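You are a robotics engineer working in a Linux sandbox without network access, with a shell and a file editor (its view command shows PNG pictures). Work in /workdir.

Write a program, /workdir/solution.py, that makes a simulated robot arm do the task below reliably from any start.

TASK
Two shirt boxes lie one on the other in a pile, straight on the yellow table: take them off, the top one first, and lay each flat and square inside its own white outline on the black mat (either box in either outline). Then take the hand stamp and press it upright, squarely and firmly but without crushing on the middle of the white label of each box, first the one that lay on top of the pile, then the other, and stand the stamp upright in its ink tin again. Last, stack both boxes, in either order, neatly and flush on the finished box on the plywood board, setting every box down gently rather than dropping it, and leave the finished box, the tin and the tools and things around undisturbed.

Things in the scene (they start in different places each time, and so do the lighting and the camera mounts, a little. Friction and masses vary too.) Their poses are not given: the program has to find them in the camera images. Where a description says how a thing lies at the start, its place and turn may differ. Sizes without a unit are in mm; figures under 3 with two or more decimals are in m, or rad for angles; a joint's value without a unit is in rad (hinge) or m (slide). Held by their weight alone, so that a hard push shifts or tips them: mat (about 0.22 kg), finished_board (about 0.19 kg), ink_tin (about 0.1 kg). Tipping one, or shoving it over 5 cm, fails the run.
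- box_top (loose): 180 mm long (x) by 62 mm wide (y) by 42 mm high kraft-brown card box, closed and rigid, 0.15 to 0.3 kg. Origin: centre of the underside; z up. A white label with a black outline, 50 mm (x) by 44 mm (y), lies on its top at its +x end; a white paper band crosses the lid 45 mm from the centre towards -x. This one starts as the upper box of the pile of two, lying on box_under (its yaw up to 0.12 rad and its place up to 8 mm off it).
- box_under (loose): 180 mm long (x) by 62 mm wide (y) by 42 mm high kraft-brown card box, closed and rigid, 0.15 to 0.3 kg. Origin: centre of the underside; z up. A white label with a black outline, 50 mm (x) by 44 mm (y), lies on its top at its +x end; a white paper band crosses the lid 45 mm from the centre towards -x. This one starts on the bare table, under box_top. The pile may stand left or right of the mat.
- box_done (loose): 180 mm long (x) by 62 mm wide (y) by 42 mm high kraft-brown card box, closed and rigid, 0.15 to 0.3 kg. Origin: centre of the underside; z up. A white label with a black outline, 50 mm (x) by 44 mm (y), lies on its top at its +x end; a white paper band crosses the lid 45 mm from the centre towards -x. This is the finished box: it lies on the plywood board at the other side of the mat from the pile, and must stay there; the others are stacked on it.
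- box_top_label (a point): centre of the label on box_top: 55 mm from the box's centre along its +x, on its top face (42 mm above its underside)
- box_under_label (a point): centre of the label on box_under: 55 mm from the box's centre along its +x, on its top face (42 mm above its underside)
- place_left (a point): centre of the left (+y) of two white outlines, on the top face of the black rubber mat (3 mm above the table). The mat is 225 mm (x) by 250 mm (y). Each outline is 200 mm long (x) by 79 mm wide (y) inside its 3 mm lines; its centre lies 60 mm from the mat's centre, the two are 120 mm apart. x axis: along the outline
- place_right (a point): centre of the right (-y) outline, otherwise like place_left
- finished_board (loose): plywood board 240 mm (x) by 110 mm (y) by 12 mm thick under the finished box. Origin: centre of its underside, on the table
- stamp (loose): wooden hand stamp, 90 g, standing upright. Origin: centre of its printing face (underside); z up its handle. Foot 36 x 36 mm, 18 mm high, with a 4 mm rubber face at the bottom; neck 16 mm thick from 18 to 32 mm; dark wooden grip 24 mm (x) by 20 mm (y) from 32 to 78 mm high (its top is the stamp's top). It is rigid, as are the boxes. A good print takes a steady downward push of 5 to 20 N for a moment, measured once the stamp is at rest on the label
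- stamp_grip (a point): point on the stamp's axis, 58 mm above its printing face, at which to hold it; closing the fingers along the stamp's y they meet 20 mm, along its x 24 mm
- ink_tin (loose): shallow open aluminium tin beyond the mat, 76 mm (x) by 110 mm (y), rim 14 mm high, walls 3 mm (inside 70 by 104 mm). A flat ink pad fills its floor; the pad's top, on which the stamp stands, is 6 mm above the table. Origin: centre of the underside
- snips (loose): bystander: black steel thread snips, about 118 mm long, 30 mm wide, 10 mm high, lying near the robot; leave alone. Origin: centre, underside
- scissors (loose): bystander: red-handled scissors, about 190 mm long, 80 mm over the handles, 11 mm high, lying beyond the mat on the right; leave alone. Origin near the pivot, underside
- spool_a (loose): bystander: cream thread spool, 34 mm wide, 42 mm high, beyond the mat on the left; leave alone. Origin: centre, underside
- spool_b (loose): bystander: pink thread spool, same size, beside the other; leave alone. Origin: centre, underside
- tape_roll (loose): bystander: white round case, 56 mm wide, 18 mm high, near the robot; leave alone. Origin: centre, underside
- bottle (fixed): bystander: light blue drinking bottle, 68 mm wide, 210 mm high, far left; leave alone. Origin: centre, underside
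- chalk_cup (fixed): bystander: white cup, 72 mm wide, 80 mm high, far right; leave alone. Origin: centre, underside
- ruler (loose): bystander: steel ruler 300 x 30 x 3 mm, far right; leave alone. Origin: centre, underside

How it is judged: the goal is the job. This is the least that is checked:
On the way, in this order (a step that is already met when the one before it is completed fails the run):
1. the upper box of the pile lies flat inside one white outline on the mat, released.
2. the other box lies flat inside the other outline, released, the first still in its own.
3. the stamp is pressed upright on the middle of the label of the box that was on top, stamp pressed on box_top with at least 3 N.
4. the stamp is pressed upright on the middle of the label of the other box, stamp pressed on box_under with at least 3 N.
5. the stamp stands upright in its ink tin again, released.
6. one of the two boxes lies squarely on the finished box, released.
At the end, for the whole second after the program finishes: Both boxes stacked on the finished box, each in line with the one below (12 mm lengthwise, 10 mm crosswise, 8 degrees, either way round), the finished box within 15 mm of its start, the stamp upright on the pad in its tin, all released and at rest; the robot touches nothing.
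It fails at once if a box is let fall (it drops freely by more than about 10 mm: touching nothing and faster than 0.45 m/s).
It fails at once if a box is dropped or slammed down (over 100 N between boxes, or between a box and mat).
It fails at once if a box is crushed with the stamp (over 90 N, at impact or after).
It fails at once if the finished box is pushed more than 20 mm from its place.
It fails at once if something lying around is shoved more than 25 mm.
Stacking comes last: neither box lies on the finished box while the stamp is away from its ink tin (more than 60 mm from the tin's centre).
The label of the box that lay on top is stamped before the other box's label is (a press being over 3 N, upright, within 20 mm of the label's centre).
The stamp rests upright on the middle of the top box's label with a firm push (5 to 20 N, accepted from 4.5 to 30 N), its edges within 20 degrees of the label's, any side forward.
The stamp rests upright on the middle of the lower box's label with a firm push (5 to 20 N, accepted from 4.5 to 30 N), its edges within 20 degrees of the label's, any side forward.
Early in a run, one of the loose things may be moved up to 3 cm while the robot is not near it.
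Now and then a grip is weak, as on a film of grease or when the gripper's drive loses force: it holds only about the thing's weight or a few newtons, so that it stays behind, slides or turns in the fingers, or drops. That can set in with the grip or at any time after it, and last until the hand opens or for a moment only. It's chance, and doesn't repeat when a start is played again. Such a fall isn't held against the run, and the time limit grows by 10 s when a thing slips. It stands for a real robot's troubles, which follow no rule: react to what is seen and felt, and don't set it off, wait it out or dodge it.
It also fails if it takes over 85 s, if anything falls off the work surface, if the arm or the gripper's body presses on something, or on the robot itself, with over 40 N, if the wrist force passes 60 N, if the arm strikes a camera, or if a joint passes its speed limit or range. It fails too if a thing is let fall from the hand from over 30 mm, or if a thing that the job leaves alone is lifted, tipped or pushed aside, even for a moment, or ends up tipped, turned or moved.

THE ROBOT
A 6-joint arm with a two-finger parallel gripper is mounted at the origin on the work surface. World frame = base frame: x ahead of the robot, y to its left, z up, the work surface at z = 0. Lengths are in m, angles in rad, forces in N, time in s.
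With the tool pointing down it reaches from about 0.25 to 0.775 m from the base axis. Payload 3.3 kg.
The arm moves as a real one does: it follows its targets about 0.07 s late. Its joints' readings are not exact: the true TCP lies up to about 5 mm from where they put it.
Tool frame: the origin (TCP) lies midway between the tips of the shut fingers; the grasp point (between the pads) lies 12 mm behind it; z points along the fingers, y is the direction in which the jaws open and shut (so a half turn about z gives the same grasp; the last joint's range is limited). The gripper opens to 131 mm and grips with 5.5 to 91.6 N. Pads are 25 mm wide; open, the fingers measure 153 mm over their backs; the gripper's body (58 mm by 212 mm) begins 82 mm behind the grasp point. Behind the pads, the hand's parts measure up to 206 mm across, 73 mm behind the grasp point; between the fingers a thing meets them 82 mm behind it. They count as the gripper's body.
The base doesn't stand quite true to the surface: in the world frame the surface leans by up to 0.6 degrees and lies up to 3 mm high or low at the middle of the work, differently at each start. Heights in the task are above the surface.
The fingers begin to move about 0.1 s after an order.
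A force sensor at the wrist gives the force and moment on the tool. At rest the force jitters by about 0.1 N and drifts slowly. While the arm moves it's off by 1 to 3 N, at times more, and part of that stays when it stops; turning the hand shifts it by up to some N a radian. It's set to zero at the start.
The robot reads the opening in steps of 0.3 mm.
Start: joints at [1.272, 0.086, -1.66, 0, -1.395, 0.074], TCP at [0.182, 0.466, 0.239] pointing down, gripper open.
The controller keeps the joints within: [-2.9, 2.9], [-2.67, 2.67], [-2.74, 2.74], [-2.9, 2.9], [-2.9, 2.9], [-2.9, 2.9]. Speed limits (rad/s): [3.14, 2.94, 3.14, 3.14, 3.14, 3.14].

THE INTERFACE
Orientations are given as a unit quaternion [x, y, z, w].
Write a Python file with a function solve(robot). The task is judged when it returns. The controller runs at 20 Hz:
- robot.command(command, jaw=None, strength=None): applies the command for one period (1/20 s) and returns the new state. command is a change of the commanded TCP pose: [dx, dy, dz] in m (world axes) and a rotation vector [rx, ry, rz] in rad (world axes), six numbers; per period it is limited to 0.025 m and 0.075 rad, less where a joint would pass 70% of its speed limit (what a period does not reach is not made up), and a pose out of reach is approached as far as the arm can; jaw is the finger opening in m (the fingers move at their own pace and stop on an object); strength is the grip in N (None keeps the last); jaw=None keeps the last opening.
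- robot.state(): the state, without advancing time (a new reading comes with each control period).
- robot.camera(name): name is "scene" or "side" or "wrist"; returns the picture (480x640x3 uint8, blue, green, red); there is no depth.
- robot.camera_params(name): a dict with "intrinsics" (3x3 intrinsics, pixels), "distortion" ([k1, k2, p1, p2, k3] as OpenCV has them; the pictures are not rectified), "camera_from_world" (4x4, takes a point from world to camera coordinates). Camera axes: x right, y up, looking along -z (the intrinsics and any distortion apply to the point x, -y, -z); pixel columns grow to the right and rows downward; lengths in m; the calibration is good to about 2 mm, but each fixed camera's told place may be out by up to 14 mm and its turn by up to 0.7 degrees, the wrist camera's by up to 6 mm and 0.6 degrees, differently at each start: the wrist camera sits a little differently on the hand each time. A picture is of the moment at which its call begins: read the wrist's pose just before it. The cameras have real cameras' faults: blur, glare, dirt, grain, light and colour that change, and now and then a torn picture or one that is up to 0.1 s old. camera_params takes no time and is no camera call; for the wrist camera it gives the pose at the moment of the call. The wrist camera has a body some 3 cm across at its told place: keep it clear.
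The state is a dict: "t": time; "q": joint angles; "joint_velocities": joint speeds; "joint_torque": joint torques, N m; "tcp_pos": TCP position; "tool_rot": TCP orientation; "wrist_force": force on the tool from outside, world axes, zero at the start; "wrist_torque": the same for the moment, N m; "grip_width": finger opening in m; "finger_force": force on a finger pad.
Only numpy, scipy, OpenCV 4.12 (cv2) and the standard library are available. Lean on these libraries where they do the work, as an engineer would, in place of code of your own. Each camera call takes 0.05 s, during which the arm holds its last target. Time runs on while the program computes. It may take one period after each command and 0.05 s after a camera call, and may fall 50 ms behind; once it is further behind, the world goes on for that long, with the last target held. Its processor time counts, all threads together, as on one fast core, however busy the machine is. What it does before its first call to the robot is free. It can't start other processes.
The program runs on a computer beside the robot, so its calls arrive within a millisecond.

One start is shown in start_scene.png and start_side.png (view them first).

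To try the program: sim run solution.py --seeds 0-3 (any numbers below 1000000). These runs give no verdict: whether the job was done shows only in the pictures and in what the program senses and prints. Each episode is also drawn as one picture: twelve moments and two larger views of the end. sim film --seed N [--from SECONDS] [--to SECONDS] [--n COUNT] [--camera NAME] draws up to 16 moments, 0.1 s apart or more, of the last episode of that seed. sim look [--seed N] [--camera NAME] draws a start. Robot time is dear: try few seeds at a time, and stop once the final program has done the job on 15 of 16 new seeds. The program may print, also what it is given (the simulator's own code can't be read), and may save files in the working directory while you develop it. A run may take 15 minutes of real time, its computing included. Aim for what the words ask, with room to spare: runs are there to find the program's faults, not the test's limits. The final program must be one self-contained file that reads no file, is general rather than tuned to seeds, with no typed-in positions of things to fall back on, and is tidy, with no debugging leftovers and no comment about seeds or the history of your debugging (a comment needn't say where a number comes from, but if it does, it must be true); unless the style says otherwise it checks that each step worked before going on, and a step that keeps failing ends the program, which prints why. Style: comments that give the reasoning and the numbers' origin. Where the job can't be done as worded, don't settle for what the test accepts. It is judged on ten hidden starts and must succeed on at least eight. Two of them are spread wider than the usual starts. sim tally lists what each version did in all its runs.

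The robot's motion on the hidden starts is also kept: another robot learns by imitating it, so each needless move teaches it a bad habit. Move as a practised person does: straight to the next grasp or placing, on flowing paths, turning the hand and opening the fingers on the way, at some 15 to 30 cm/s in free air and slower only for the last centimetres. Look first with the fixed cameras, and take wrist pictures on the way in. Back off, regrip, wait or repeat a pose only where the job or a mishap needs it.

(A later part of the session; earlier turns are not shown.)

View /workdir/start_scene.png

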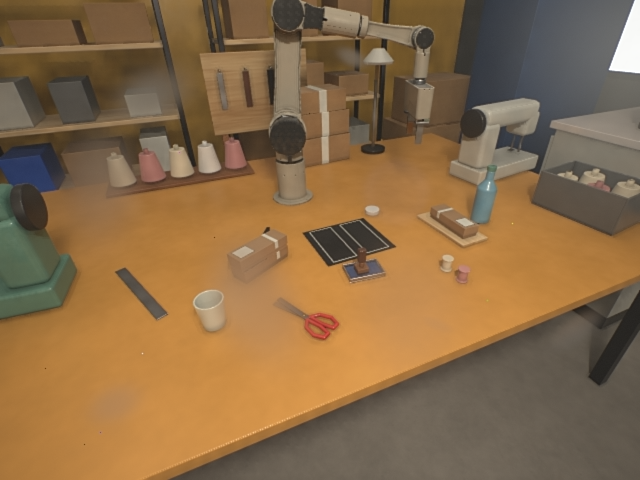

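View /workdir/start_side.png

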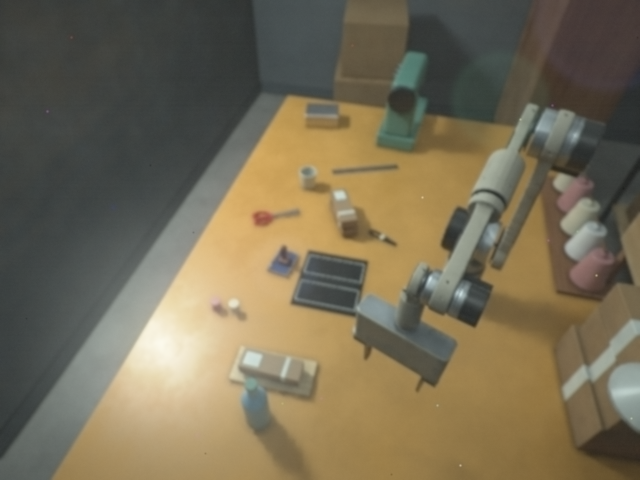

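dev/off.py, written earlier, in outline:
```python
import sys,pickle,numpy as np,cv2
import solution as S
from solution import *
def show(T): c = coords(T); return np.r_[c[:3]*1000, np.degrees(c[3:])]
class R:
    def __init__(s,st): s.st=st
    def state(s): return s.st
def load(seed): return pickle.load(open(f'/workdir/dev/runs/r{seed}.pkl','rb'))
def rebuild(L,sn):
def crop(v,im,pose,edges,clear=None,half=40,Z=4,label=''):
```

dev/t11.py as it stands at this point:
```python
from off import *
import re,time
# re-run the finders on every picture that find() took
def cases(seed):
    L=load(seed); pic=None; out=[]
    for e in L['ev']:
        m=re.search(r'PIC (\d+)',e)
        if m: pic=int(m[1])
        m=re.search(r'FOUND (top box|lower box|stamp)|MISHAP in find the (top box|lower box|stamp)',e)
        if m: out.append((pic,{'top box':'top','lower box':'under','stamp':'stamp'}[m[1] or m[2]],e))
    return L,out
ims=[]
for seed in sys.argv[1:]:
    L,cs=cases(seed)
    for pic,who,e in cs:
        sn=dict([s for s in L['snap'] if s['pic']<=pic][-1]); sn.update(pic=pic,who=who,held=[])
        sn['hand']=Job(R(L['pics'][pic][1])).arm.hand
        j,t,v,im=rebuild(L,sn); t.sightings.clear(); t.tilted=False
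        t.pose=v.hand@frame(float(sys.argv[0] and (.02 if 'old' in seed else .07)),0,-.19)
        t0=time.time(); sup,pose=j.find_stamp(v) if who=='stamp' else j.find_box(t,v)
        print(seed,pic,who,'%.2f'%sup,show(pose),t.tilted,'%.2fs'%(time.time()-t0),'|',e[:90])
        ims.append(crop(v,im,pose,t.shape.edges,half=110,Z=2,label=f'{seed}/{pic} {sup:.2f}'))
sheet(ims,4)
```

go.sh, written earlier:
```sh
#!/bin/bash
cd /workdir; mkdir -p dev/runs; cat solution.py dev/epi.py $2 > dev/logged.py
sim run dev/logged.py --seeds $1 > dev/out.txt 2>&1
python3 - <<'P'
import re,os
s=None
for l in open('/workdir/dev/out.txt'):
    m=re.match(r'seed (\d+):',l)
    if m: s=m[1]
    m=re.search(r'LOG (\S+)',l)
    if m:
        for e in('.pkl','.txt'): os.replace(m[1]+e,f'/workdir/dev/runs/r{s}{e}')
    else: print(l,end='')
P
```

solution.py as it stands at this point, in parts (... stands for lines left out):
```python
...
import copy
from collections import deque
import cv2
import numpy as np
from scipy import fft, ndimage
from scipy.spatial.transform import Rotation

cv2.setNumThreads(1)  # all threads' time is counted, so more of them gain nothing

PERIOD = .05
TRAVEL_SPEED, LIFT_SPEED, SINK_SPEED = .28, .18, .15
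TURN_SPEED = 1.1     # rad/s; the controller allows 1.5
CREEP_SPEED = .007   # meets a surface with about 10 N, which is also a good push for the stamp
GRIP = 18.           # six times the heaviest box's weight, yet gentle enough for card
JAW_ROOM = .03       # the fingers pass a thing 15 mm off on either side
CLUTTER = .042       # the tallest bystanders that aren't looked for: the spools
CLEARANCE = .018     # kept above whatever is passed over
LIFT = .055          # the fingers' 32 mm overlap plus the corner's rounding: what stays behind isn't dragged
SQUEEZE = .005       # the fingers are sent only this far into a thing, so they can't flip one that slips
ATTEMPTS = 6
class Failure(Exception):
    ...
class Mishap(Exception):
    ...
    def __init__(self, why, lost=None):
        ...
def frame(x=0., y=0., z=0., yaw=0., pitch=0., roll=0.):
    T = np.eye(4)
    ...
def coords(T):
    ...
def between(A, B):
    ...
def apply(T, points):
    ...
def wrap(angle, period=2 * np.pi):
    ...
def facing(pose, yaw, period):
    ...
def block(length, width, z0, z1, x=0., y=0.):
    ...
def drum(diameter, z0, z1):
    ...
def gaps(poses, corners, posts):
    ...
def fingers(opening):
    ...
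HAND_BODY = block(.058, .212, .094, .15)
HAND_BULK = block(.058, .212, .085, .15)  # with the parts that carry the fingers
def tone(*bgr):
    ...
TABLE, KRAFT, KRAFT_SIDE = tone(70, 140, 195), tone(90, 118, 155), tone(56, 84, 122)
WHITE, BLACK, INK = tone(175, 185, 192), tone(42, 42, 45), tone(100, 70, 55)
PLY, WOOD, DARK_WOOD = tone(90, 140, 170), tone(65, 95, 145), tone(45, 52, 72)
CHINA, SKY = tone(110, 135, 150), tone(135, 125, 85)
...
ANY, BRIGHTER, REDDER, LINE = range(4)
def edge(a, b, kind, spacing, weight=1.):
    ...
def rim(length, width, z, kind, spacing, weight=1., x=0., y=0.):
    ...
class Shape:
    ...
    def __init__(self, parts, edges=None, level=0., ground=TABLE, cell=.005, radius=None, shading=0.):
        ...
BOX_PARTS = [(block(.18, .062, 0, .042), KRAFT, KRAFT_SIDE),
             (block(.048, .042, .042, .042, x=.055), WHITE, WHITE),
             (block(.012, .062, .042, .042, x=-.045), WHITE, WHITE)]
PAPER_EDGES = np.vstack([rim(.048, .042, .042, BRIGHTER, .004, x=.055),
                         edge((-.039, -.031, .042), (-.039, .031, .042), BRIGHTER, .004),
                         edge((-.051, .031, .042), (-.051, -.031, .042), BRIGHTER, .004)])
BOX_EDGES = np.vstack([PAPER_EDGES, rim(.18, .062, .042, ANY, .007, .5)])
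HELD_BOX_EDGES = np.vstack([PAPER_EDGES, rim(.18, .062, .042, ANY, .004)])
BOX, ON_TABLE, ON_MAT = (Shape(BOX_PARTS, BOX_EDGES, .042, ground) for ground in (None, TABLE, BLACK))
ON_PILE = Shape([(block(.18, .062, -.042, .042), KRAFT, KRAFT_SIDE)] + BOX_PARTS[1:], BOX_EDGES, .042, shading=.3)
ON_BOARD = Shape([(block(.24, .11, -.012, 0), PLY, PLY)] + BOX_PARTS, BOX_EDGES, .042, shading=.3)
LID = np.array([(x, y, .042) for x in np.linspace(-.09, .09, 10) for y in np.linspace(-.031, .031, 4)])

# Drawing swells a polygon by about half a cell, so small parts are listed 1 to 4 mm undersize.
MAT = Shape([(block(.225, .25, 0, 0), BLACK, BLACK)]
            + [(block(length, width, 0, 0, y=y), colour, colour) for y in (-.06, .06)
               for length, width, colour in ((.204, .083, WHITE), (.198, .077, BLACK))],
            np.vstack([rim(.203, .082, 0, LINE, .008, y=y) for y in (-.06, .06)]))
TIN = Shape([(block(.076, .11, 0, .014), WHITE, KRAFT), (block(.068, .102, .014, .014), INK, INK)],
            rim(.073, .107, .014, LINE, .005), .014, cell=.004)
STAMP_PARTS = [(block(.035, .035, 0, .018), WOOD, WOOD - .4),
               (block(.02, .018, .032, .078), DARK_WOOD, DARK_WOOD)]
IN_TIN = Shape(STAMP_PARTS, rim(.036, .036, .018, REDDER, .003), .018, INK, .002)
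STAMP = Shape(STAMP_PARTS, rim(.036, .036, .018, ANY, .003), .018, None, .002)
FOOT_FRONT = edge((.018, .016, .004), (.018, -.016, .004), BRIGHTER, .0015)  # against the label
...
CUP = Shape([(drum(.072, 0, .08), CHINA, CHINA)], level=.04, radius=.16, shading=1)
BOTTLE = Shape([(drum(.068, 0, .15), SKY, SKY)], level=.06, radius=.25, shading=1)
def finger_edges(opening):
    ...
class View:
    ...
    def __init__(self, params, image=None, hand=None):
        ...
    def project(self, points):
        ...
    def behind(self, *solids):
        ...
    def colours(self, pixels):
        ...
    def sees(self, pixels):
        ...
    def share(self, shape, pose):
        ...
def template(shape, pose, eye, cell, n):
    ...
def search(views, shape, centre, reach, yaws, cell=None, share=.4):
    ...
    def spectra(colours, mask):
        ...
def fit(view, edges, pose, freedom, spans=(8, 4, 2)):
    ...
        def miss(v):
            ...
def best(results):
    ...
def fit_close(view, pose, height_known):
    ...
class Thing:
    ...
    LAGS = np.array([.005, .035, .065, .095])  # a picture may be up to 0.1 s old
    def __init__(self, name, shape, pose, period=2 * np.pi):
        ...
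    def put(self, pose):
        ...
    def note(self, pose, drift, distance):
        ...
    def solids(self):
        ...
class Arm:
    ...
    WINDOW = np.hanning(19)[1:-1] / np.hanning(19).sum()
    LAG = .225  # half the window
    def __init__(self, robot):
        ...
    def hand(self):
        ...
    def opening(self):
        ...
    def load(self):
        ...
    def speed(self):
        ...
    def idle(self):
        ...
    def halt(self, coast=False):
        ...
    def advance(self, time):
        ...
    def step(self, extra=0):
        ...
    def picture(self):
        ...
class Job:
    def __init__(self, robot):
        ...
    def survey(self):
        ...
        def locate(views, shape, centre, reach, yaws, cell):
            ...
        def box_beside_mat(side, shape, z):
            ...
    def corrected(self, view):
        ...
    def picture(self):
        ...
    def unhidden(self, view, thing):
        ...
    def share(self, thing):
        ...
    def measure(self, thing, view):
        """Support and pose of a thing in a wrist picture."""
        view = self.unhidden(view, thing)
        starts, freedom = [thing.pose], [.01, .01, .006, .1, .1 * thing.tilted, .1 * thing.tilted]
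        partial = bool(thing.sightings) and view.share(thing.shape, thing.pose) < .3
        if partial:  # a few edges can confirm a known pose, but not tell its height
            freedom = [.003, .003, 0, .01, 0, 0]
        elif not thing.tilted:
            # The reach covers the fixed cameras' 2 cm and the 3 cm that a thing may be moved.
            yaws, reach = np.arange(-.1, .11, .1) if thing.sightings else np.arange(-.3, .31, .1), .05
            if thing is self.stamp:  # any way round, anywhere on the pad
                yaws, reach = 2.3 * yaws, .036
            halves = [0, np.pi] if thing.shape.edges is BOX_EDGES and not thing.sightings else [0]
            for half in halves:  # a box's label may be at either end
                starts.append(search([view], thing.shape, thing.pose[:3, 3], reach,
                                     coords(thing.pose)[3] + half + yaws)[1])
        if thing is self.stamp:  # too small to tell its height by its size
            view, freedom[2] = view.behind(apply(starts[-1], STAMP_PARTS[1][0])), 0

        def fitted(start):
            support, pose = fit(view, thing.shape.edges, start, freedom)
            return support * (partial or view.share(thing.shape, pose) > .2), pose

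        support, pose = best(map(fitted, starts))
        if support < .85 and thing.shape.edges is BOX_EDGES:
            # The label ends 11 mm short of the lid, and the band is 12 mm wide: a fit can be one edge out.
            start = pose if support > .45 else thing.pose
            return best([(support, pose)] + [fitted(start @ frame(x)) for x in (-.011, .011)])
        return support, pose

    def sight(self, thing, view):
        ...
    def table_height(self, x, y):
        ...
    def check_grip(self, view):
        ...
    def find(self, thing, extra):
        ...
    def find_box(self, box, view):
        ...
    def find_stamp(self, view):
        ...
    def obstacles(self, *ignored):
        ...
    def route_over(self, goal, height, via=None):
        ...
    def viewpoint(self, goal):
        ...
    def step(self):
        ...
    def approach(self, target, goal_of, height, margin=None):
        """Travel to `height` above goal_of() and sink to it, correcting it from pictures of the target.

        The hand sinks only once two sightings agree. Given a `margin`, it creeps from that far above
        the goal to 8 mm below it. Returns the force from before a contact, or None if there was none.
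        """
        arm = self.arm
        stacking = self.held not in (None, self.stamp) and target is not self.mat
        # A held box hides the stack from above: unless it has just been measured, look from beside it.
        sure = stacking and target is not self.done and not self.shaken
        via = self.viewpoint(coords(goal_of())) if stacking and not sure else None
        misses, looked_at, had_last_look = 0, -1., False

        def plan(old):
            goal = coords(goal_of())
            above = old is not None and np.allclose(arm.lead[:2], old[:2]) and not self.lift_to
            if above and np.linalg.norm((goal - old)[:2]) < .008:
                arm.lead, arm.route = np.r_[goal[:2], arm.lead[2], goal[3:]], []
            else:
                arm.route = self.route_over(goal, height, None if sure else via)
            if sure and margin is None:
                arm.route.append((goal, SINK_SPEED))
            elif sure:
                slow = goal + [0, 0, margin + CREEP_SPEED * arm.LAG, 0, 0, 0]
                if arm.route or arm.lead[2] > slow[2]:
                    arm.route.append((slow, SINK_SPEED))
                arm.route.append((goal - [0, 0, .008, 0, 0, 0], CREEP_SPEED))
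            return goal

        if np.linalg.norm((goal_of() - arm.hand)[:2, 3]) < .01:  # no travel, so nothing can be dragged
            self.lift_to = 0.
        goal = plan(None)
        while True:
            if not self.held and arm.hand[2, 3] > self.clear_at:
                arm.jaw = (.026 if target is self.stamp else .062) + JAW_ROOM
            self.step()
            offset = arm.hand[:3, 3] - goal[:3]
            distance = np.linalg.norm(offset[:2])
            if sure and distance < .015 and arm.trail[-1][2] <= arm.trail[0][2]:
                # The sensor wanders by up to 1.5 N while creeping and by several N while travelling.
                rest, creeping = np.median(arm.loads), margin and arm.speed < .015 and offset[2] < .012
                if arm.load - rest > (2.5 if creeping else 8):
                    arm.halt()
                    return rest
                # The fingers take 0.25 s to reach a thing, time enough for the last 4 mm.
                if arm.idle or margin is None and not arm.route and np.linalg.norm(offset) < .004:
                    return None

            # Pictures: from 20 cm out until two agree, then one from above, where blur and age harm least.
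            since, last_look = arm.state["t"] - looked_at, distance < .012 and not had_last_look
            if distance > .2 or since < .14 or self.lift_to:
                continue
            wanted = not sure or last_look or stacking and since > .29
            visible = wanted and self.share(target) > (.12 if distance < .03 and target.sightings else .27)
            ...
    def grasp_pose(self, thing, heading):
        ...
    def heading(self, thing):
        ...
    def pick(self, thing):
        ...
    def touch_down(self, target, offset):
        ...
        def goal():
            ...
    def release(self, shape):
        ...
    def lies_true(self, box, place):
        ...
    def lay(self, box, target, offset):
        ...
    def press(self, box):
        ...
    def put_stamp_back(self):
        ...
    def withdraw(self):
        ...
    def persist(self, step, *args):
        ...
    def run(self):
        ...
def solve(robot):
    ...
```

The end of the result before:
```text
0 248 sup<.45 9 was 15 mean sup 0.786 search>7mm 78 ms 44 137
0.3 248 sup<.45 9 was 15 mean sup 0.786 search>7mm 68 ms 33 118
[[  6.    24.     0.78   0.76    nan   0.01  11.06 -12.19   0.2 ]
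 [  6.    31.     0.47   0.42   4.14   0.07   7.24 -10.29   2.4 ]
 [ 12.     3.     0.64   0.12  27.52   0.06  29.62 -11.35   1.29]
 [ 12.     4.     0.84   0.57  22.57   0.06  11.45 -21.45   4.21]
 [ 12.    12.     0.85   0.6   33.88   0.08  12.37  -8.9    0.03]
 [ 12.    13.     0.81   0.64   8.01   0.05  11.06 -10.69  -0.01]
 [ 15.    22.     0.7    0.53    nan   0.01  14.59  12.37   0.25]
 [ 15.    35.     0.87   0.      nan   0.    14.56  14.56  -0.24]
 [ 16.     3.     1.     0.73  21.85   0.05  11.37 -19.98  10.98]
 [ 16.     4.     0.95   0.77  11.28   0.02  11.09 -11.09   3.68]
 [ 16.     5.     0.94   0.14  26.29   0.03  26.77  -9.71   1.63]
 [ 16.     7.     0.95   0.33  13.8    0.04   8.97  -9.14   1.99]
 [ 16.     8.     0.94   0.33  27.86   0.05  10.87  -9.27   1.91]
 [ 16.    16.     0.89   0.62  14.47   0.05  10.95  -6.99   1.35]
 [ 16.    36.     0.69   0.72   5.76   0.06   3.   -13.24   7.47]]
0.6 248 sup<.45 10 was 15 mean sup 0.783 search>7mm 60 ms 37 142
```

```bash
cd /workdir && sed -i 's/if support < .85 and thing.shape.edges is BOX_EDGES:/if support < .85 and thing.shape.edges is BOX_EDGES and not partial:/' solution.py && cd dev && cat > t15.py <<'E'
from off import *
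ims=[]
for a in sys.argv[1:]:
  seed,pic=a.split('/'); L=load(seed)
  for sn in L['snap']:
    if sn['pic']==int(pic) and sn['who']!='tin':
        j,t,v,im=rebuild(L,sn); sup,pose=j.measure(t,v)
        print(a,sn['who'],'%.2f'%sup,show(pose)[:4],'prior',show(t.pose)[:4])
        ims.append(crop(v,im,pose@frame(z=.02),np.c_[t.shape.edges[:,:3]-[0,0,.02],t.shape.edges[:,3:]],j.unhidden(v,t),half=110,Z=2,label=f"{a} {sup:.2f}"))
sheet(ims,4)
E
python3 t15.py 6/24 6/31 12/3 12/4 12/5 12/12 12/13 12/14 15/22 16/3 16/16 16/36; awk '$1>2.5 && $1<5.5 || $1>10&&$1<12.6' runs/r12.txt | grep -v PIC| cut -c1-200
```

View /workdir/dev/a.png

```text
6/24 under 0.76 [458.  159.3   5.4  -2. ] prior [459.1 159.3   5.4  -2. ]
6/31 done 0.47 [ 579.5 -286.9   15.7   17.4] prior [ 590. -286.   12.   18.]
12/3 top 0.64 [ 481.2 -304.    38.7   48.3] prior [ 490.  -296.8   42.    45.9]
12/4 top 0.84 [ 472.1 -309.3   41.2   47.7] prior [ 490.  -296.8   42.    45.9]
12/5 top 1.00 [ 476.6 -320.6   42.3   47.3] prior [ 477.9 -298.3   43.    46.7]
12/12 under 0.85 [ 466.6 -313.4   -2.5   45.1] prior [ 472.6 -306.8    3.4   48. ]
12/13 under 0.81 [ 467.  -310.6    1.    45.3] prior [ 474.5 -303.    -1.1   45.3]
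12/14 under 0.92 [ 468.2 -310.2    2.2   45.8] prior [ 474.6 -302.3    0.    45.5]
15/22 top 0.53 [446.7 -53.2   0.1  -4.9] prior [448.8 -53.7   0.1  -5. ]
16/3 top 1.00 [ 432.2 -378.3   42.9   49. ] prior [ 454.  -371.6   42.    45.9]
16/16 under 0.89 [ 433.3 -372.4    2.3   42.5] prior [ 438.9 -367.9    1.    49.7]
16/36 done 0.69 [355.1 275.4  12.6  21.1] prior [370.  272.4  12.   18. ]
3.19   sight top box None score 0.70 sup 0.12 [ 484.7 -274.6   42.8 -149.8    0.     0. ] -> [ 490.  -296.8   42.    45.9] hand [ 427.6 -148.3  150.6   50.4] v [ 106.9 -264.1  -35.6]
3.39   sight top box False score 0.72 sup 0.57 [ 478.5 -299.8   42.9   46.6    0.     0. ] -> [ 477.9 -298.3   43.    46.7] hand [ 448.  -198.6  143.7   48.9] v [ 116.4 -285.   -30.5]
3.59   sight top box True score 0.68 sup 1.00 [ 476.6 -320.6   42.3   47.3    0.     0. ] -> [ 473.3 -300.1   43.7   47.2] hand [ 469.3 -250.3  136.4   47.5] v [ 108.6 -287.4  -31. ]
3.84   sight top box True score 0.41 sup 0.97 [ 473.  -308.1   44.4   48.3    0.     0.1] -> [ 473.8 -306.9   44.    47.5] hand [ 476.3 -296.4  127.3   46.8] v [-31.2 -94.2 -43.6]
4.79 CLOSED top box ff 17.94 61.98 sup 0.95 [-0.9  0.3 -9.1  0.5  0.   0. ] expected [ -0.1  -0.6 -10.4  -0.    0.   -0.1]
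10.39   sight lower box False score 0.50 sup 0.60 [ 475.1 -304.4   -1.    45.5    0.     0.1] -> [ 474.5 -303.    -1.1   45.3] hand [ 459.1 -143.5   81.8   31.4] v [  23.9 -287.8   16.5]
10.59   sight lower box True score 0.56 sup 0.64 [ 475.1 -303.1    0.8   45.9    0.     0.1] -> [ 474.6 -302.3    0.    45.5] hand [ 463.6 -198.1   84.8   37.2] v [  22.5 -307.8   19.1]
11.04   sight lower box True score 0.57 sup 0.92 [ 468.2 -310.2    2.2   45.8    0.     0. ] -> [ 469.9 -308.5    1.8   45.6] hand [ 474.6 -298.9   73.9   45.4] v [   0.   -71.5 -113.7]
11.89 CLOSED lower box ff 17.97 61.98 sup 0.76 [-2.1  0.4 -9.6  0.1  0.   0. ] expected [ -0.2  -0.3 -11.   -0.    0.   -0. ]
```

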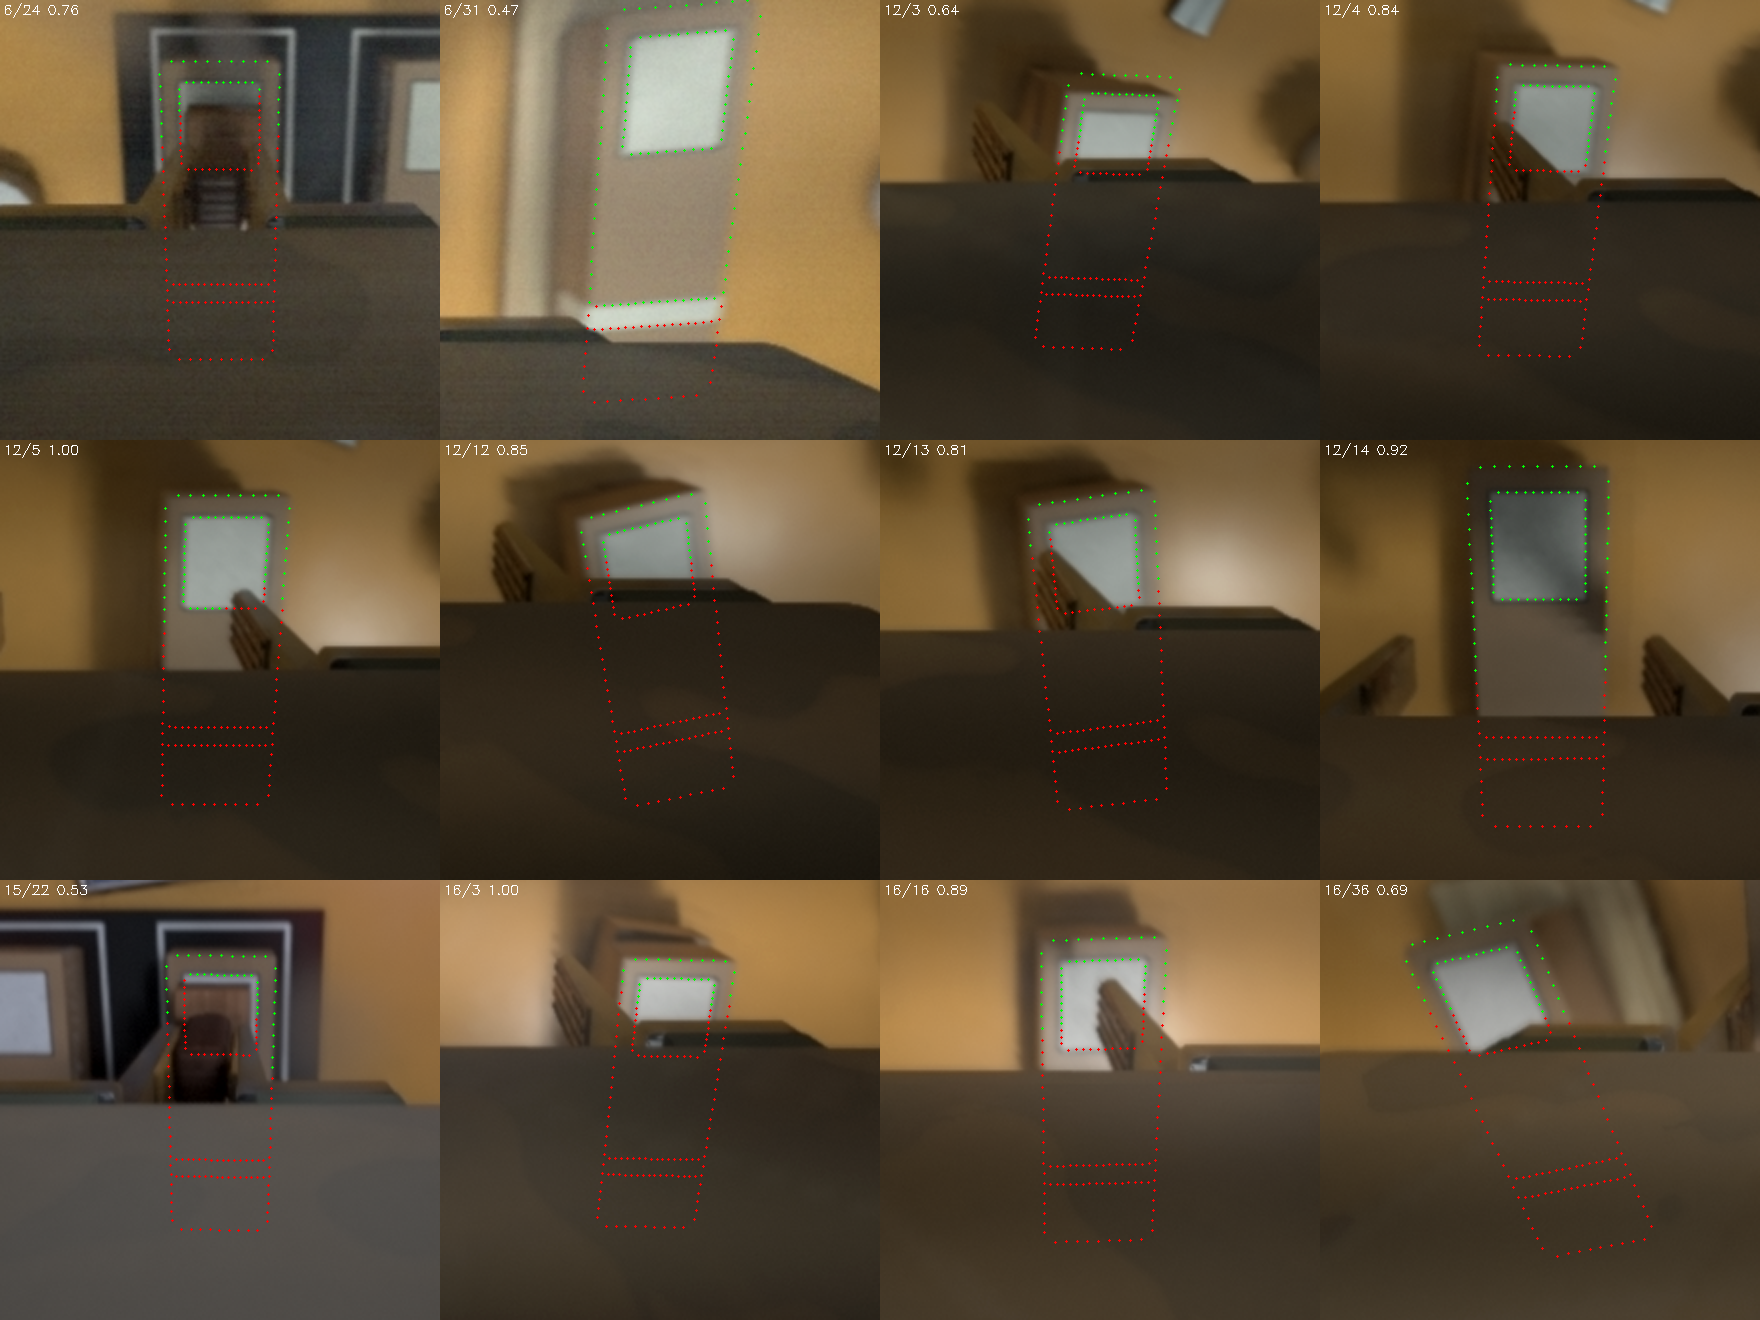

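```bash
cd /workdir && python3 - <<'E'
s=open('solution.py').read()
def rep(a,b,n=1):
    global s
    assert s.count(a)==n,(s.count(a),a)
    s=s.replace(a,b)
rep('''        if support < .85 and thing.shape.edges is BOX_EDGES and not partial:
            # The label ends 11 mm short of the lid, and the band is 12 mm wide: a fit can be one edge out.
            start = pose if support > .45 else thing.pose
            return best([(support, pose)] + [fitted(start @ frame(x)) for x in (-.011, .011)])
        return support, pose
''','''        # The label ends 11 mm short of the lid and the band is 12 mm wide, so a fit can be an edge or two out.
        for _ in range(2 if thing.shape.edges is BOX_EDGES and not partial else 0):
            start, before = pose if support > .45 else thing.pose, support
            if support < .85:
                support, pose = best([(support, pose)] + [fitted(start @ frame(x)) for x in (-.011, .011)])
            if support == before:
                break
        return support, pose
''')
rep('''BOX, ON_TABLE, ON_MAT = (Shape(BOX_PARTS, BOX_EDGES, .042, ground) for ground in (None, TABLE, BLACK))
ON_PILE = Shape([(block(.18, .062, -.042, .042), KRAFT, KRAFT_SIDE)] + BOX_PARTS[1:], BOX_EDGES, .042, shading=.3)
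ON_BOARD = Shape([(block(.24, .11, -.012, 0), PLY, PLY)] + BOX_PARTS, BOX_EDGES, .042, shading=.3)
''','''PILE_PARTS = [(block(.18, .062, -.042, .042), KRAFT, KRAFT_SIDE)] + BOX_PARTS[1:]
BOARD_PARTS = [(block(.24, .11, -.012, 0), PLY, PLY)] + BOX_PARTS
BOX, ON_TABLE, ON_MAT, ON_PILE, ON_BOARD = (
    Shape(parts, BOX_EDGES, .042, ground, shading=.3) for parts, ground in
    ((BOX_PARTS, None), (BOX_PARTS, TABLE), (BOX_PARTS, BLACK), (PILE_PARTS, TABLE), (BOARD_PARTS, TABLE)))
''')
rep("TRAVEL_SPEED, LIFT_SPEED, SINK_SPEED = .28,","TRAVEL_SPEED, LIFT_SPEED, SINK_SPEED = .26,")
rep('''        # A held box hides the stack from above: unless it has just been measured, look from beside it.
        sure = stacking and target is not self.done and not self.shaken
        via''','''        # A place that the hand has been at itself only needs checking. A held box hides the stack
        # from above, so any other stack is looked at from beside it.
        sure = self.held and target is not self.mat and target.height is not None and not self.shaken
        via''')
rep("if distance > .2 or since < .14","if distance > (.25 if target is self.done else .2) or since < .14")
rep("# Pictures: from 20 cm out until","# Pictures: from 20 or 25 cm out until")
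open('solution.py','w').write(s)
E
cd dev; python3 t15.py 12/3;  python3 t11.py old7 old8 old9 d8 d9 d10 | cut -c1-90; cd ..; dev/go.sh 12,16,20-25 2>&1 | cut -c1-160 | grep -v drawn
```

```text
12/3 top 0.91 [ 473.2 -312.3   38.5   47.9] prior [ 490.  -296.8   42.    45.9]
old7 8 top 0.97 [ 421.6 -214.6    1.3  -23.8    0.     0. ] False 0.14s | 7.95 FOUND top b
old7 19 under 0.84 [ 452.  -327.3   -1.   -46.1    0.     0. ] False 0.13s | 17.65 FOUND l
old7 41 top 0.98 [462.6  99.3   4.   26.1   0.    0. ] False 0.13s | 36.67 FOUND top box [
old8 19 under 0.40 [ 484.1  180.5   49.4 -127.2   15.3   -4.9] True 1.13s | 15.60 FOUND lo
old8 22 under 0.92 [396.6 159.7   2.8 -35.2   0.    0. ] False 0.19s | 18.26 MISHAP in fin
old8 23 under 0.95 [396.6 159.8   3.2 -35.2   0.    0. ] False 0.15s | 18.62 MISHAP in fin
old9 21 under 0.94 [533.4  67.8   3.6   1.6   0.    0. ] False 0.35s | 15.63 FOUND lower b
old9 41 stamp 0.14 [709.9  76.1   4.6  51.8   0.    0. ] False 0.15s | 31.40 MISHAP in fin
old9 42 stamp 0.14 [709.9  76.3   4.6  53.    0.    0. ] False 0.15s | 31.61 MISHAP in fin
d8 7 top 0.96 [361.3 173.5   2.2 -48.2   0.    0. ] False 0.15s | 6.28 FOUND top box [361.
d8 20 under 0.75 [462.   72.1   4.4  -9.4   0.    0. ] False 0.97s | 17.70 FOUND lower box
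d8 42 top 0.92 [ 502.4 -252.3    3.8  -33.     0.     0. ] False 0.38s | 35.73 FOUND top b
d8 57 under 0.93 [ 459.  -292.5    3.1  -28.4    0.     0. ] False 0.24s | 45.85 MISHAP in
d8 58 under 0.90 [ 458.8 -292.7    2.8  -28.4    0.     0. ] False 0.23s | 46.73 MISHAP in
d8 59 under 0.96 [ 458.5 -292.9    2.4  -28.4    0.     0. ] False 0.17s | 47.65 MISHAP in
d8 60 under 0.95 [ 459.1 -292.5    3.3  -28.3    0.     0. ] False 0.16s | 48.71 MISHAP in
d8 61 under 0.93 [ 458.7 -292.6    2.6  -28.4    0.     0. ] False 0.16s | 49.58 MISHAP in
d9 9 top 0.98 [509.2  40.7   3.9   1.3   0.    0. ] False 0.35s | 6.21 FOUND top box [509.
d9 21 under 0.92 [530.9 185.5   1.1  19.4   0.    0. ] False 0.17s | 15.85 FOUND lower box
d9 44 top 0.96 [ 511.6 -110.     4.1   11.4    0.     0. ] False 0.16s | 33.92 FOUND top b
d9 56 under 0.99 [521.7  12.5   2.8  12.6   0.    0. ] False 0.37s | 42.75 FOUND lower box
d10 9 top 1.00 [478.5  35.    6.5  -6.3   0.    0. ] False 0.37s | 8.04 MISHAP in find the
d10 10 top 0.99 [478.8  35.3   5.4  -6.3   0.    0. ] False 0.30s | 8.88 MISHAP in find th
d10 11 top 0.99 [478.6  35.4   5.2  -6.4   0.    0. ] False 0.27s | 9.65 MISHAP in find th
d10 12 top 0.96 [478.9  35.1   5.7  -6.3   0.    0. ] False 0.34s | 10.70 MISHAP in find t
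d10 13 top 0.99 [478.7  35.2   5.2  -6.3   0.    0. ] False 0.25s | 11.59 MISHAP in find t
seed 12: ran (38.63 s, 0.38 s of it while the program computed)
  peaks (forces smoothed over 0.04 s; joint_speed as a share of its limit): {'wrist_N': 14.01, 'joint_speed': 0.5}
  printed:
    8.78 TOUCH top box on mat 4.37 rel [ 0.1  0.1 -2. ]
    9.03 LAID top box sup 1.00 [-0.6 -0.5 -0.9  0.5]
    15.62 TOUCH lower box on mat 2.90 rel [ 0.1  0.2 -1.2]
    15.88 LAID lower box sup 0.51 [ 0.1  0.2 -2.5  0. ]
    15.88 LAID top box sup 0.51 [-0.7 -0.5 -2.1  0.5]
    20.48 TOUCH stamp on top box 6.76 rel [ 0.3  0.6 -0.4]
    21.07 PRESSED top box 7.66
    22.88 TOUCH stamp on lower box 4.66 rel [0.3 0.  0.4]
    23.48 PRESSED lower box 14.17
    25.93 TOUCH stamp on ink tin 7.02 rel [ 0.1  0.6 -0.6]
    30.98 TOUCH top box on finished box 9.46 rel [ 0.1  0.4 -2.1] plane err 0.58
    31.23 LAID top box sup 0.64 [-0.   0.2 -2.1  0.5]
    36.42 TOUCH lower box on top box 7.62 rel [ 0.1  0.2 -0.7]
    36.67 LAID lower box sup 0.72 [ 0.2  0.5 -0.7  0.1]
seed 16: ran (41.57 s, 0.47 s of it while the program computed)
  peaks (forces smoothed over 0.04 s; joint_speed as a share of its limit): {'wrist_N': 12.49, 'joint_speed': 0.45}
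  printed:
    35.0 s: the lower box stayed behind
    9.12 TOUCH top box on mat 13.67 rel [ 0.1  0.2 -1.9]
    9.37 LAID top box sup 1.00 [ 1.   0.4 -2.7 -0.5]
    16.27 TOUCH lower box on mat 13.67 rel [ 0.1  0.2 -2.5]
    16.52 LAID lower box sup 0.53 [-0.3  0.4 -1.3  0.1]
    16.52 LAID top box sup 0.53 [ 0.6  0.8 -1.5 -0.5]
    20.97 TOUCH stamp on top box 6.98 rel [ 0.3  0.8 -0.5]
    21.57 PRESSED top box 7.57
    23.47 TOUCH stamp on lower box 5.54 rel [ 0.3  0.  -0.2]
    24.07 PRESSED lower box 9.40
    26.42 TOUCH stamp on ink tin 3.90 rel [ 0.1  0.8 -0.7]
    31.52 TOUCH top box on finished box 8.93 rel [0.2 0.6 2.3] plane err 0.08
    31.77 LAID top box sup 0.86 [ 0.2  0.8  2.3 -0. ]
    39.37 TOUCH lower box on top box 8.75 rel [ 0.3  0.1 -0.3]
    39.62 LAID lower box sup 0.83 [ 0.3  0.3 -0.3 -0. ]
seed 20: ran (37.5 s, 1.1 s of it while the program computed)
  peaks (forces smoothed over 0.04 s; joint_speed as a share of its limit): {'wrist_N': 15.92, 'joint_speed': 0.39}
  printed:
    6.88 TOUCH top box on mat 2.87 rel [ 0.2  0.2 -0.8]
    7.12 LAID top box sup 1.00 [-0.6  1.6 -0.5 -0.3]
    13.22 TOUCH lower box on mat 15.58 rel [ 0.2  0.2 -3.8]
    13.53 LAID lower box sup 0.11 [-0.1  0.6 -0.8  0.3]
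    13.53 LAID top box sup 0.11 [-0.8  1.5  0.2 -0.3]
    18.18 TOUCH stamp on top box 10.44 rel [ 0.1 -0.2 -1.8]
    18.77 PRESSED top box 10.17
    20.88 TOUCH stamp on lower box 10.11 rel [ 0.2  0.1 -1.6]
    21.48 PRESSED lower box 11.36
    23.68 TOUCH stamp on ink tin 6.42 rel [ 0.2 -0.5  0.1]
    29.05 TOUCH top box on finished box 10.30 rel [0.2 0.3 1.6] plane err -1.03
    29.30 LAID top box sup 0.94 [ 0.1  0.3  1.6 -0. ]
    35.30 TOUCH lower box on top box 10.26 rel [ 0.1  0.2 -0.2]
    35.55 LAID lower box sup 0.97 [-0.1  0.2 -0.2  0. ]
seed 21: ran (37.17 s, 0.82 s of it while the program computed)
  peaks (forces smoothed over 0.04 s; joint_speed as a share of its limit): {'wrist_N': 15.71, 'joint_speed': 0.31}
  printed:
    7.51 TOUCH top box on mat 11.70 rel [ 0.2  0.3 -2.3]
    7.81 LAID top box sup 0.97 [ -0.3   1.8  -0.4 179.8]
    13.71 TOUCH lower box on mat 10.21 rel [ 0.2  0.2 -2.2]
    13.96 LAID lower box sup 0.00 [  -0.2    0.5   -2.3 -179.7]
    13.96 LAID top box sup 0.00 [ -0.5   1.8  -0.5 179.8]
    18.47 TOUCH stamp on top box 7.34 rel [-0.2  0.4  1.1]
    19.07 PRESSED top box 12.30
    20.67 TOUCH stamp on lower box 15.36 rel [-0.5 -0.8  2.2]
    21.27 PRESSED lower box 16.43
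    23.72 TOUCH stamp on ink tin 4.62 rel [0.2 0.3 0.2]
    28.72 TOUCH top box on finished box 6.56 rel [-0.  -0.  -0.7] plane err 0.40
    28.97 LAID top box sup 0.81 [ -0.2   0.2  -0.7 179.9]
    34.97 TOUCH lower box on top box 7.95 rel [-0.1 -0.3 -1.2]
    35.22 LAID lower box sup 0.71 [ 0.  -0.4 -1.2 -0. ]
seed 22: ran (37.18 s, 0.82 s of it while the program computed)
  peaks (forces smoothed over 0.04 s; joint_speed as a share of its limit): {'wrist_N': 14.8, 'joint_speed': 0.3}
  printed:
    6.71 TOUCH top box on mat 15.42 rel [ 0.1  0.1 -1.7]
    6.96 LAID top box sup 1.00 [  0.5   1.8  -1.  179.7]
    12.51 TOUCH lower box on mat 16.69 rel [ 0.2 -0.1 -1.4]
    12.76 LAID lower box sup 0.00 [  -0.5    1.2    0.4 -179.9]
    12.76 LAID top box sup 0.00 [ -0.3   1.9  -0.5 179.7]
    17.36 TOUCH stamp on top box 7.66 rel [-0.3 -0.2  0.7]
    17.96 PRESSED top box 11.38
    19.91 TOUCH stamp on lower box 8.48 rel [-0.2 -0.1 -0.6]
    20.51 PRESSED lower box 9.42
    23.11 TOUCH stamp on ink tin 5.71 rel [0.2 0.  0.2]
    28.52 TOUCH top box on finished box 5.61 rel [ 0.  -0.  -0.9] plane err -0.11
    28.77 LAID top box sup 0.93 [ -0.2  -0.1  -0.9 179.9]
    34.98 TOUCH lower box on top box 7.57 rel [-0.2 -0.3  1.3]
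    35.23 LAID lower box sup 0.79 [-0.1 -0.2  1.3  0.1]
seed 23: ran (41.12 s, 0.42 s of it while the program computed)
  peaks (forces smoothed over 0.04 s; joint_speed as a share of its limit): {'wrist_N': 11.4, 'joint_speed': 0.29}
  printed:
    9.22 TOUCH top box on mat 2.83 rel [ 0.2  0.2 -2.6]
    9.47 LAID top box sup 1.00 [  -0.2   -0.    -2.2 -179.8]
    16.12 TOUCH lower box on mat 2.52 rel [ 0.2  0.2 -5.1]
    16.37 LAID lower box sup 0.92 [   0.     0.8   -1.4 -179.9]
    16.37 LAID top box sup 0.92 [  -0.8    0.5   -0.8 -179.8]
    21.27 TOUCH stamp on top box 5.59 rel [ 0.  -0.8 -2.2]
    21.87 PRESSED top box 10.99
    23.92 TOUCH stamp on lower box 11.68 rel [-0.2 -0.3 -1.1]
    24.52 PRESSED lower box 11.95
    27.12 TOUCH stamp on ink tin 3.91 rel [ 0.2  0.4 -0.3]
    32.37 TOUCH top box on finished box 10.98 rel [-0.4  0.7  3.3] plane err -1.74
    32.62 LAID top box sup 0.82 [  -0.6    0.6    3.3 -179.8]
    38.92 TOUCH lower box on top box 9.37 rel [ 0.3 -0.6 -1.1]
    39.17 LAID lower box sup 0.75 [ 0.5 -0.6 -1.1  0. ]
seed 24: ran (43.6 s, 0.6 s of it while the program computed)
  peaks (forces smoothed over 0.04 s; joint_speed as a share of its limit): {'wrist_N': 18.57, 'joint_speed': 0.34}
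  printed:
    22.1 s: the stamp gave way in the fingers on the lower box
    8.70 TOUCH top box on mat 7.38 rel [ 0.1  0.2 -0.4]
    8.95 LAID top box sup 0.97 [  -0.4    0.6    1.3 -179.7]
    14.65 TOUCH lower box on mat 4.52 rel [0.2 0.3 0.4]
    14.90 LAID lower box sup 0.00 [   0.4    0.5   -2.  -180. ]
    14.90 LAID top box sup 0.00 [   0.5    0.3   -1.1 -179.9]
    20.00 TOUCH stamp on top box 11.34 rel [-0.2 -0.1 -1.4]
    20.60 PRESSED top box 12.01
    21.60   grip sup 1.00 SLIPPED [  6.   -0.  -45.4  -0.   -5.4   0. ]
    21.90 TOUCH stamp on lower box 9.84 rel [0.2 0.8 2.8]
    24.40 TOUCH stamp on lower box 8.79 rel [-0.1  0.2 -0.1]
    25.00 PRESSED lower box 10.23
    27.55 TOUCH stamp on ink tin 7.34 rel [0.3 0.9 1.3]
    33.65 TOUCH top box on finished box 6.76 rel [-0.2  0.7 -2.6] plane err 2.29
    33.90 LAID top box sup 0.85 [  -0.2    0.7   -2.6 -180. ]
    41.40 TOUCH lower box on top box 4.01 rel [ 0.4 -1.   0. ]
    41.65 LAID lower box sup 0.85 [ 0.1 -1.2  0.  -0.1]
seed 25: ran (40.52 s, 0.52 s of it while the program computed)
  peaks (forces smoothed over 0.04 s; joint_speed as a share of its limit): {'wrist_N': 12.18, 'joint_speed': 0.49}
  printed:
    9.12 TOUCH top box on mat 15.07 rel [ 0.1  0.2 -2. ]
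    9.37 LAID top box sup 1.00 [-1.   0.  -0.3  0.2]
    15.52 TOUCH lower box on mat 14.27 rel [ 0.2  0.2 -0.8]
    15.77 LAID lower box sup 0.37 [ 0.7  0.4 -2.  -0. ]
    15.77 LAID top box sup 0.37 [-0.7 -0.1 -1.5  0.3]
    20.07 TOUCH stamp on top box 6.33 rel [ 0.3  0.8 -0. ]
    20.67 PRESSED top box 8.67
    22.42 TOUCH stamp on lower box 6.66 rel [ 0.2 -0.   0.9]
    23.02 PRESSED lower box 9.06
    25.32 TOUCH stamp on ink tin 5.59 rel [0.3 0.2 0. ]
    30.82 TOUCH top box on finished box 8.68 rel [0.3 0.2 1.2] plane err 1.01
    31.07 LAID top box sup 0.62 [0.1 0.1 1.2 0.3]
    38.32 TOUCH lower box on top box 4.45 rel [-0.1  0.6 -0.9]
    38.57 LAID lower box sup 0.60 [-0.2  0.3 -0.9  0.4]
8 run
```

```bash
cd /workdir/dev; cat > t16.py <<'E'
from off import *
import re
for seed in sys.argv[1:]:
    L=load(seed); e=[x for x in L['ev'] if 'survey' in x][0]
    b=np.array(re.search(r'\[\[(.*?)\]',e)[1].split(),float)/1000
    H=np.array([coords(Job(R(s)).arm.hand) for _,_,s in L['states']]); t=[s['t'] for _,_,s in L['states']]
    g=gaps(H,HAND_BULK,b[None])[:,0]; g[H[:,2]+.085>.21]=1; k=g.argmin()
    m=[(sn['result'][0]) for sn in L['snap'] if sn['who']=='top' and sn['things']['under'][1]=='ON_MAT' and sn['things']['stamp'][2]==0]
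    print(seed,'bottle',b[:2]*1000,'min gap %.0f at t=%.1f'%(g[k]*1000,t[k]),H[k,:3]*1000,'neighbour sup',np.array(m)*100)
E
python3 t16.py 2 4 5 6 12 13 14 15 16 17 18 19 20 21 22 23 24 25; cd ..; time sim look --seed 100; sim look --help 2>&1 | head -20
```

```text
2 bottle [514.8 545.2] min gap 201 at t=28.3 [387.3 226.5  69.8] neighbour sup [83.8]
4 bottle [418.8 636.4] min gap 84 at t=34.9 [510.1 431.9 115.4] neighbour sup [95.7]
5 bottle [434.8 550. ] min gap 65 at t=9.0 [391.3 391.5  62.3] neighbour sup [63.6]
6 bottle [471.6 588.4] min gap 10 at t=2.1 [437.2 463.7  98.6] neighbour sup [74.3]
12 bottle [489.2 614. ] min gap 176 at t=36.6 [522.5 299.6 107.9] neighbour sup [66.7]
13 bottle [474.8 606. ] min gap 65 at t=39.4 [500.4 399.6 111.8] neighbour sup [56.2]
14 bottle [494. 630.] min gap 69 at t=3.1 [510.4 457.2 124.7] neighbour sup [88.]
15 bottle [434.8 598. ] min gap 158 at t=8.8 [426.  302.4  53.2] neighbour sup [91.9]
16 bottle [494. 582.] min gap 214 at t=31.1 [357.2 275.   72.1] neighbour sup [70.3]
17 bottle [439.6 596.4] min gap 164 at t=13.9 [493.6 342.4  61.1] neighbour sup [83.3]
18 bottle [449.2 550. ] min gap 162 at t=2.1 [510.8 292.5 123.9] neighbour sup [68.9]
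19 bottle [474.8 538.8] min gap 58 at t=2.4 [366.  373.6  72.6] neighbour sup [87.5]
20 bottle [481.2 566. ] min gap 172 at t=9.3 [468.9 252.3  53.9] neighbour sup [87.5]
21 bottle [497.2 554.8] min gap 206 at t=3.0 [583.1 233.8 122.2] neighbour sup [58.3]
22 bottle [455.6 574. ] min gap 181 at t=2.7 [447.4 273.1  93.7] neighbour sup [88.5]
23 bottle [478.  585.2] min gap 69 at t=38.3 [409.9 384.3 115.2] neighbour sup [92.3]
24 bottle [494. 582.] min gap 96 at t=40.6 [601.5 372.  120.5] neighbour sup [58.3]
25 bottle [444.4 519.6] min gap 25 at t=30.5 [397.8 359.1  70.8] neighbour sup [72.2]
picture: /workdir/pics/look_3.png
usage: sim look [-h] [--seed SEED] [--camera CAMERA]

options:
  -h, --help       show this help message and exit
  --seed SEED
  --camera CAMERA

real	0m7.833s
user	0m0.071s
sys	0m0.016s
```

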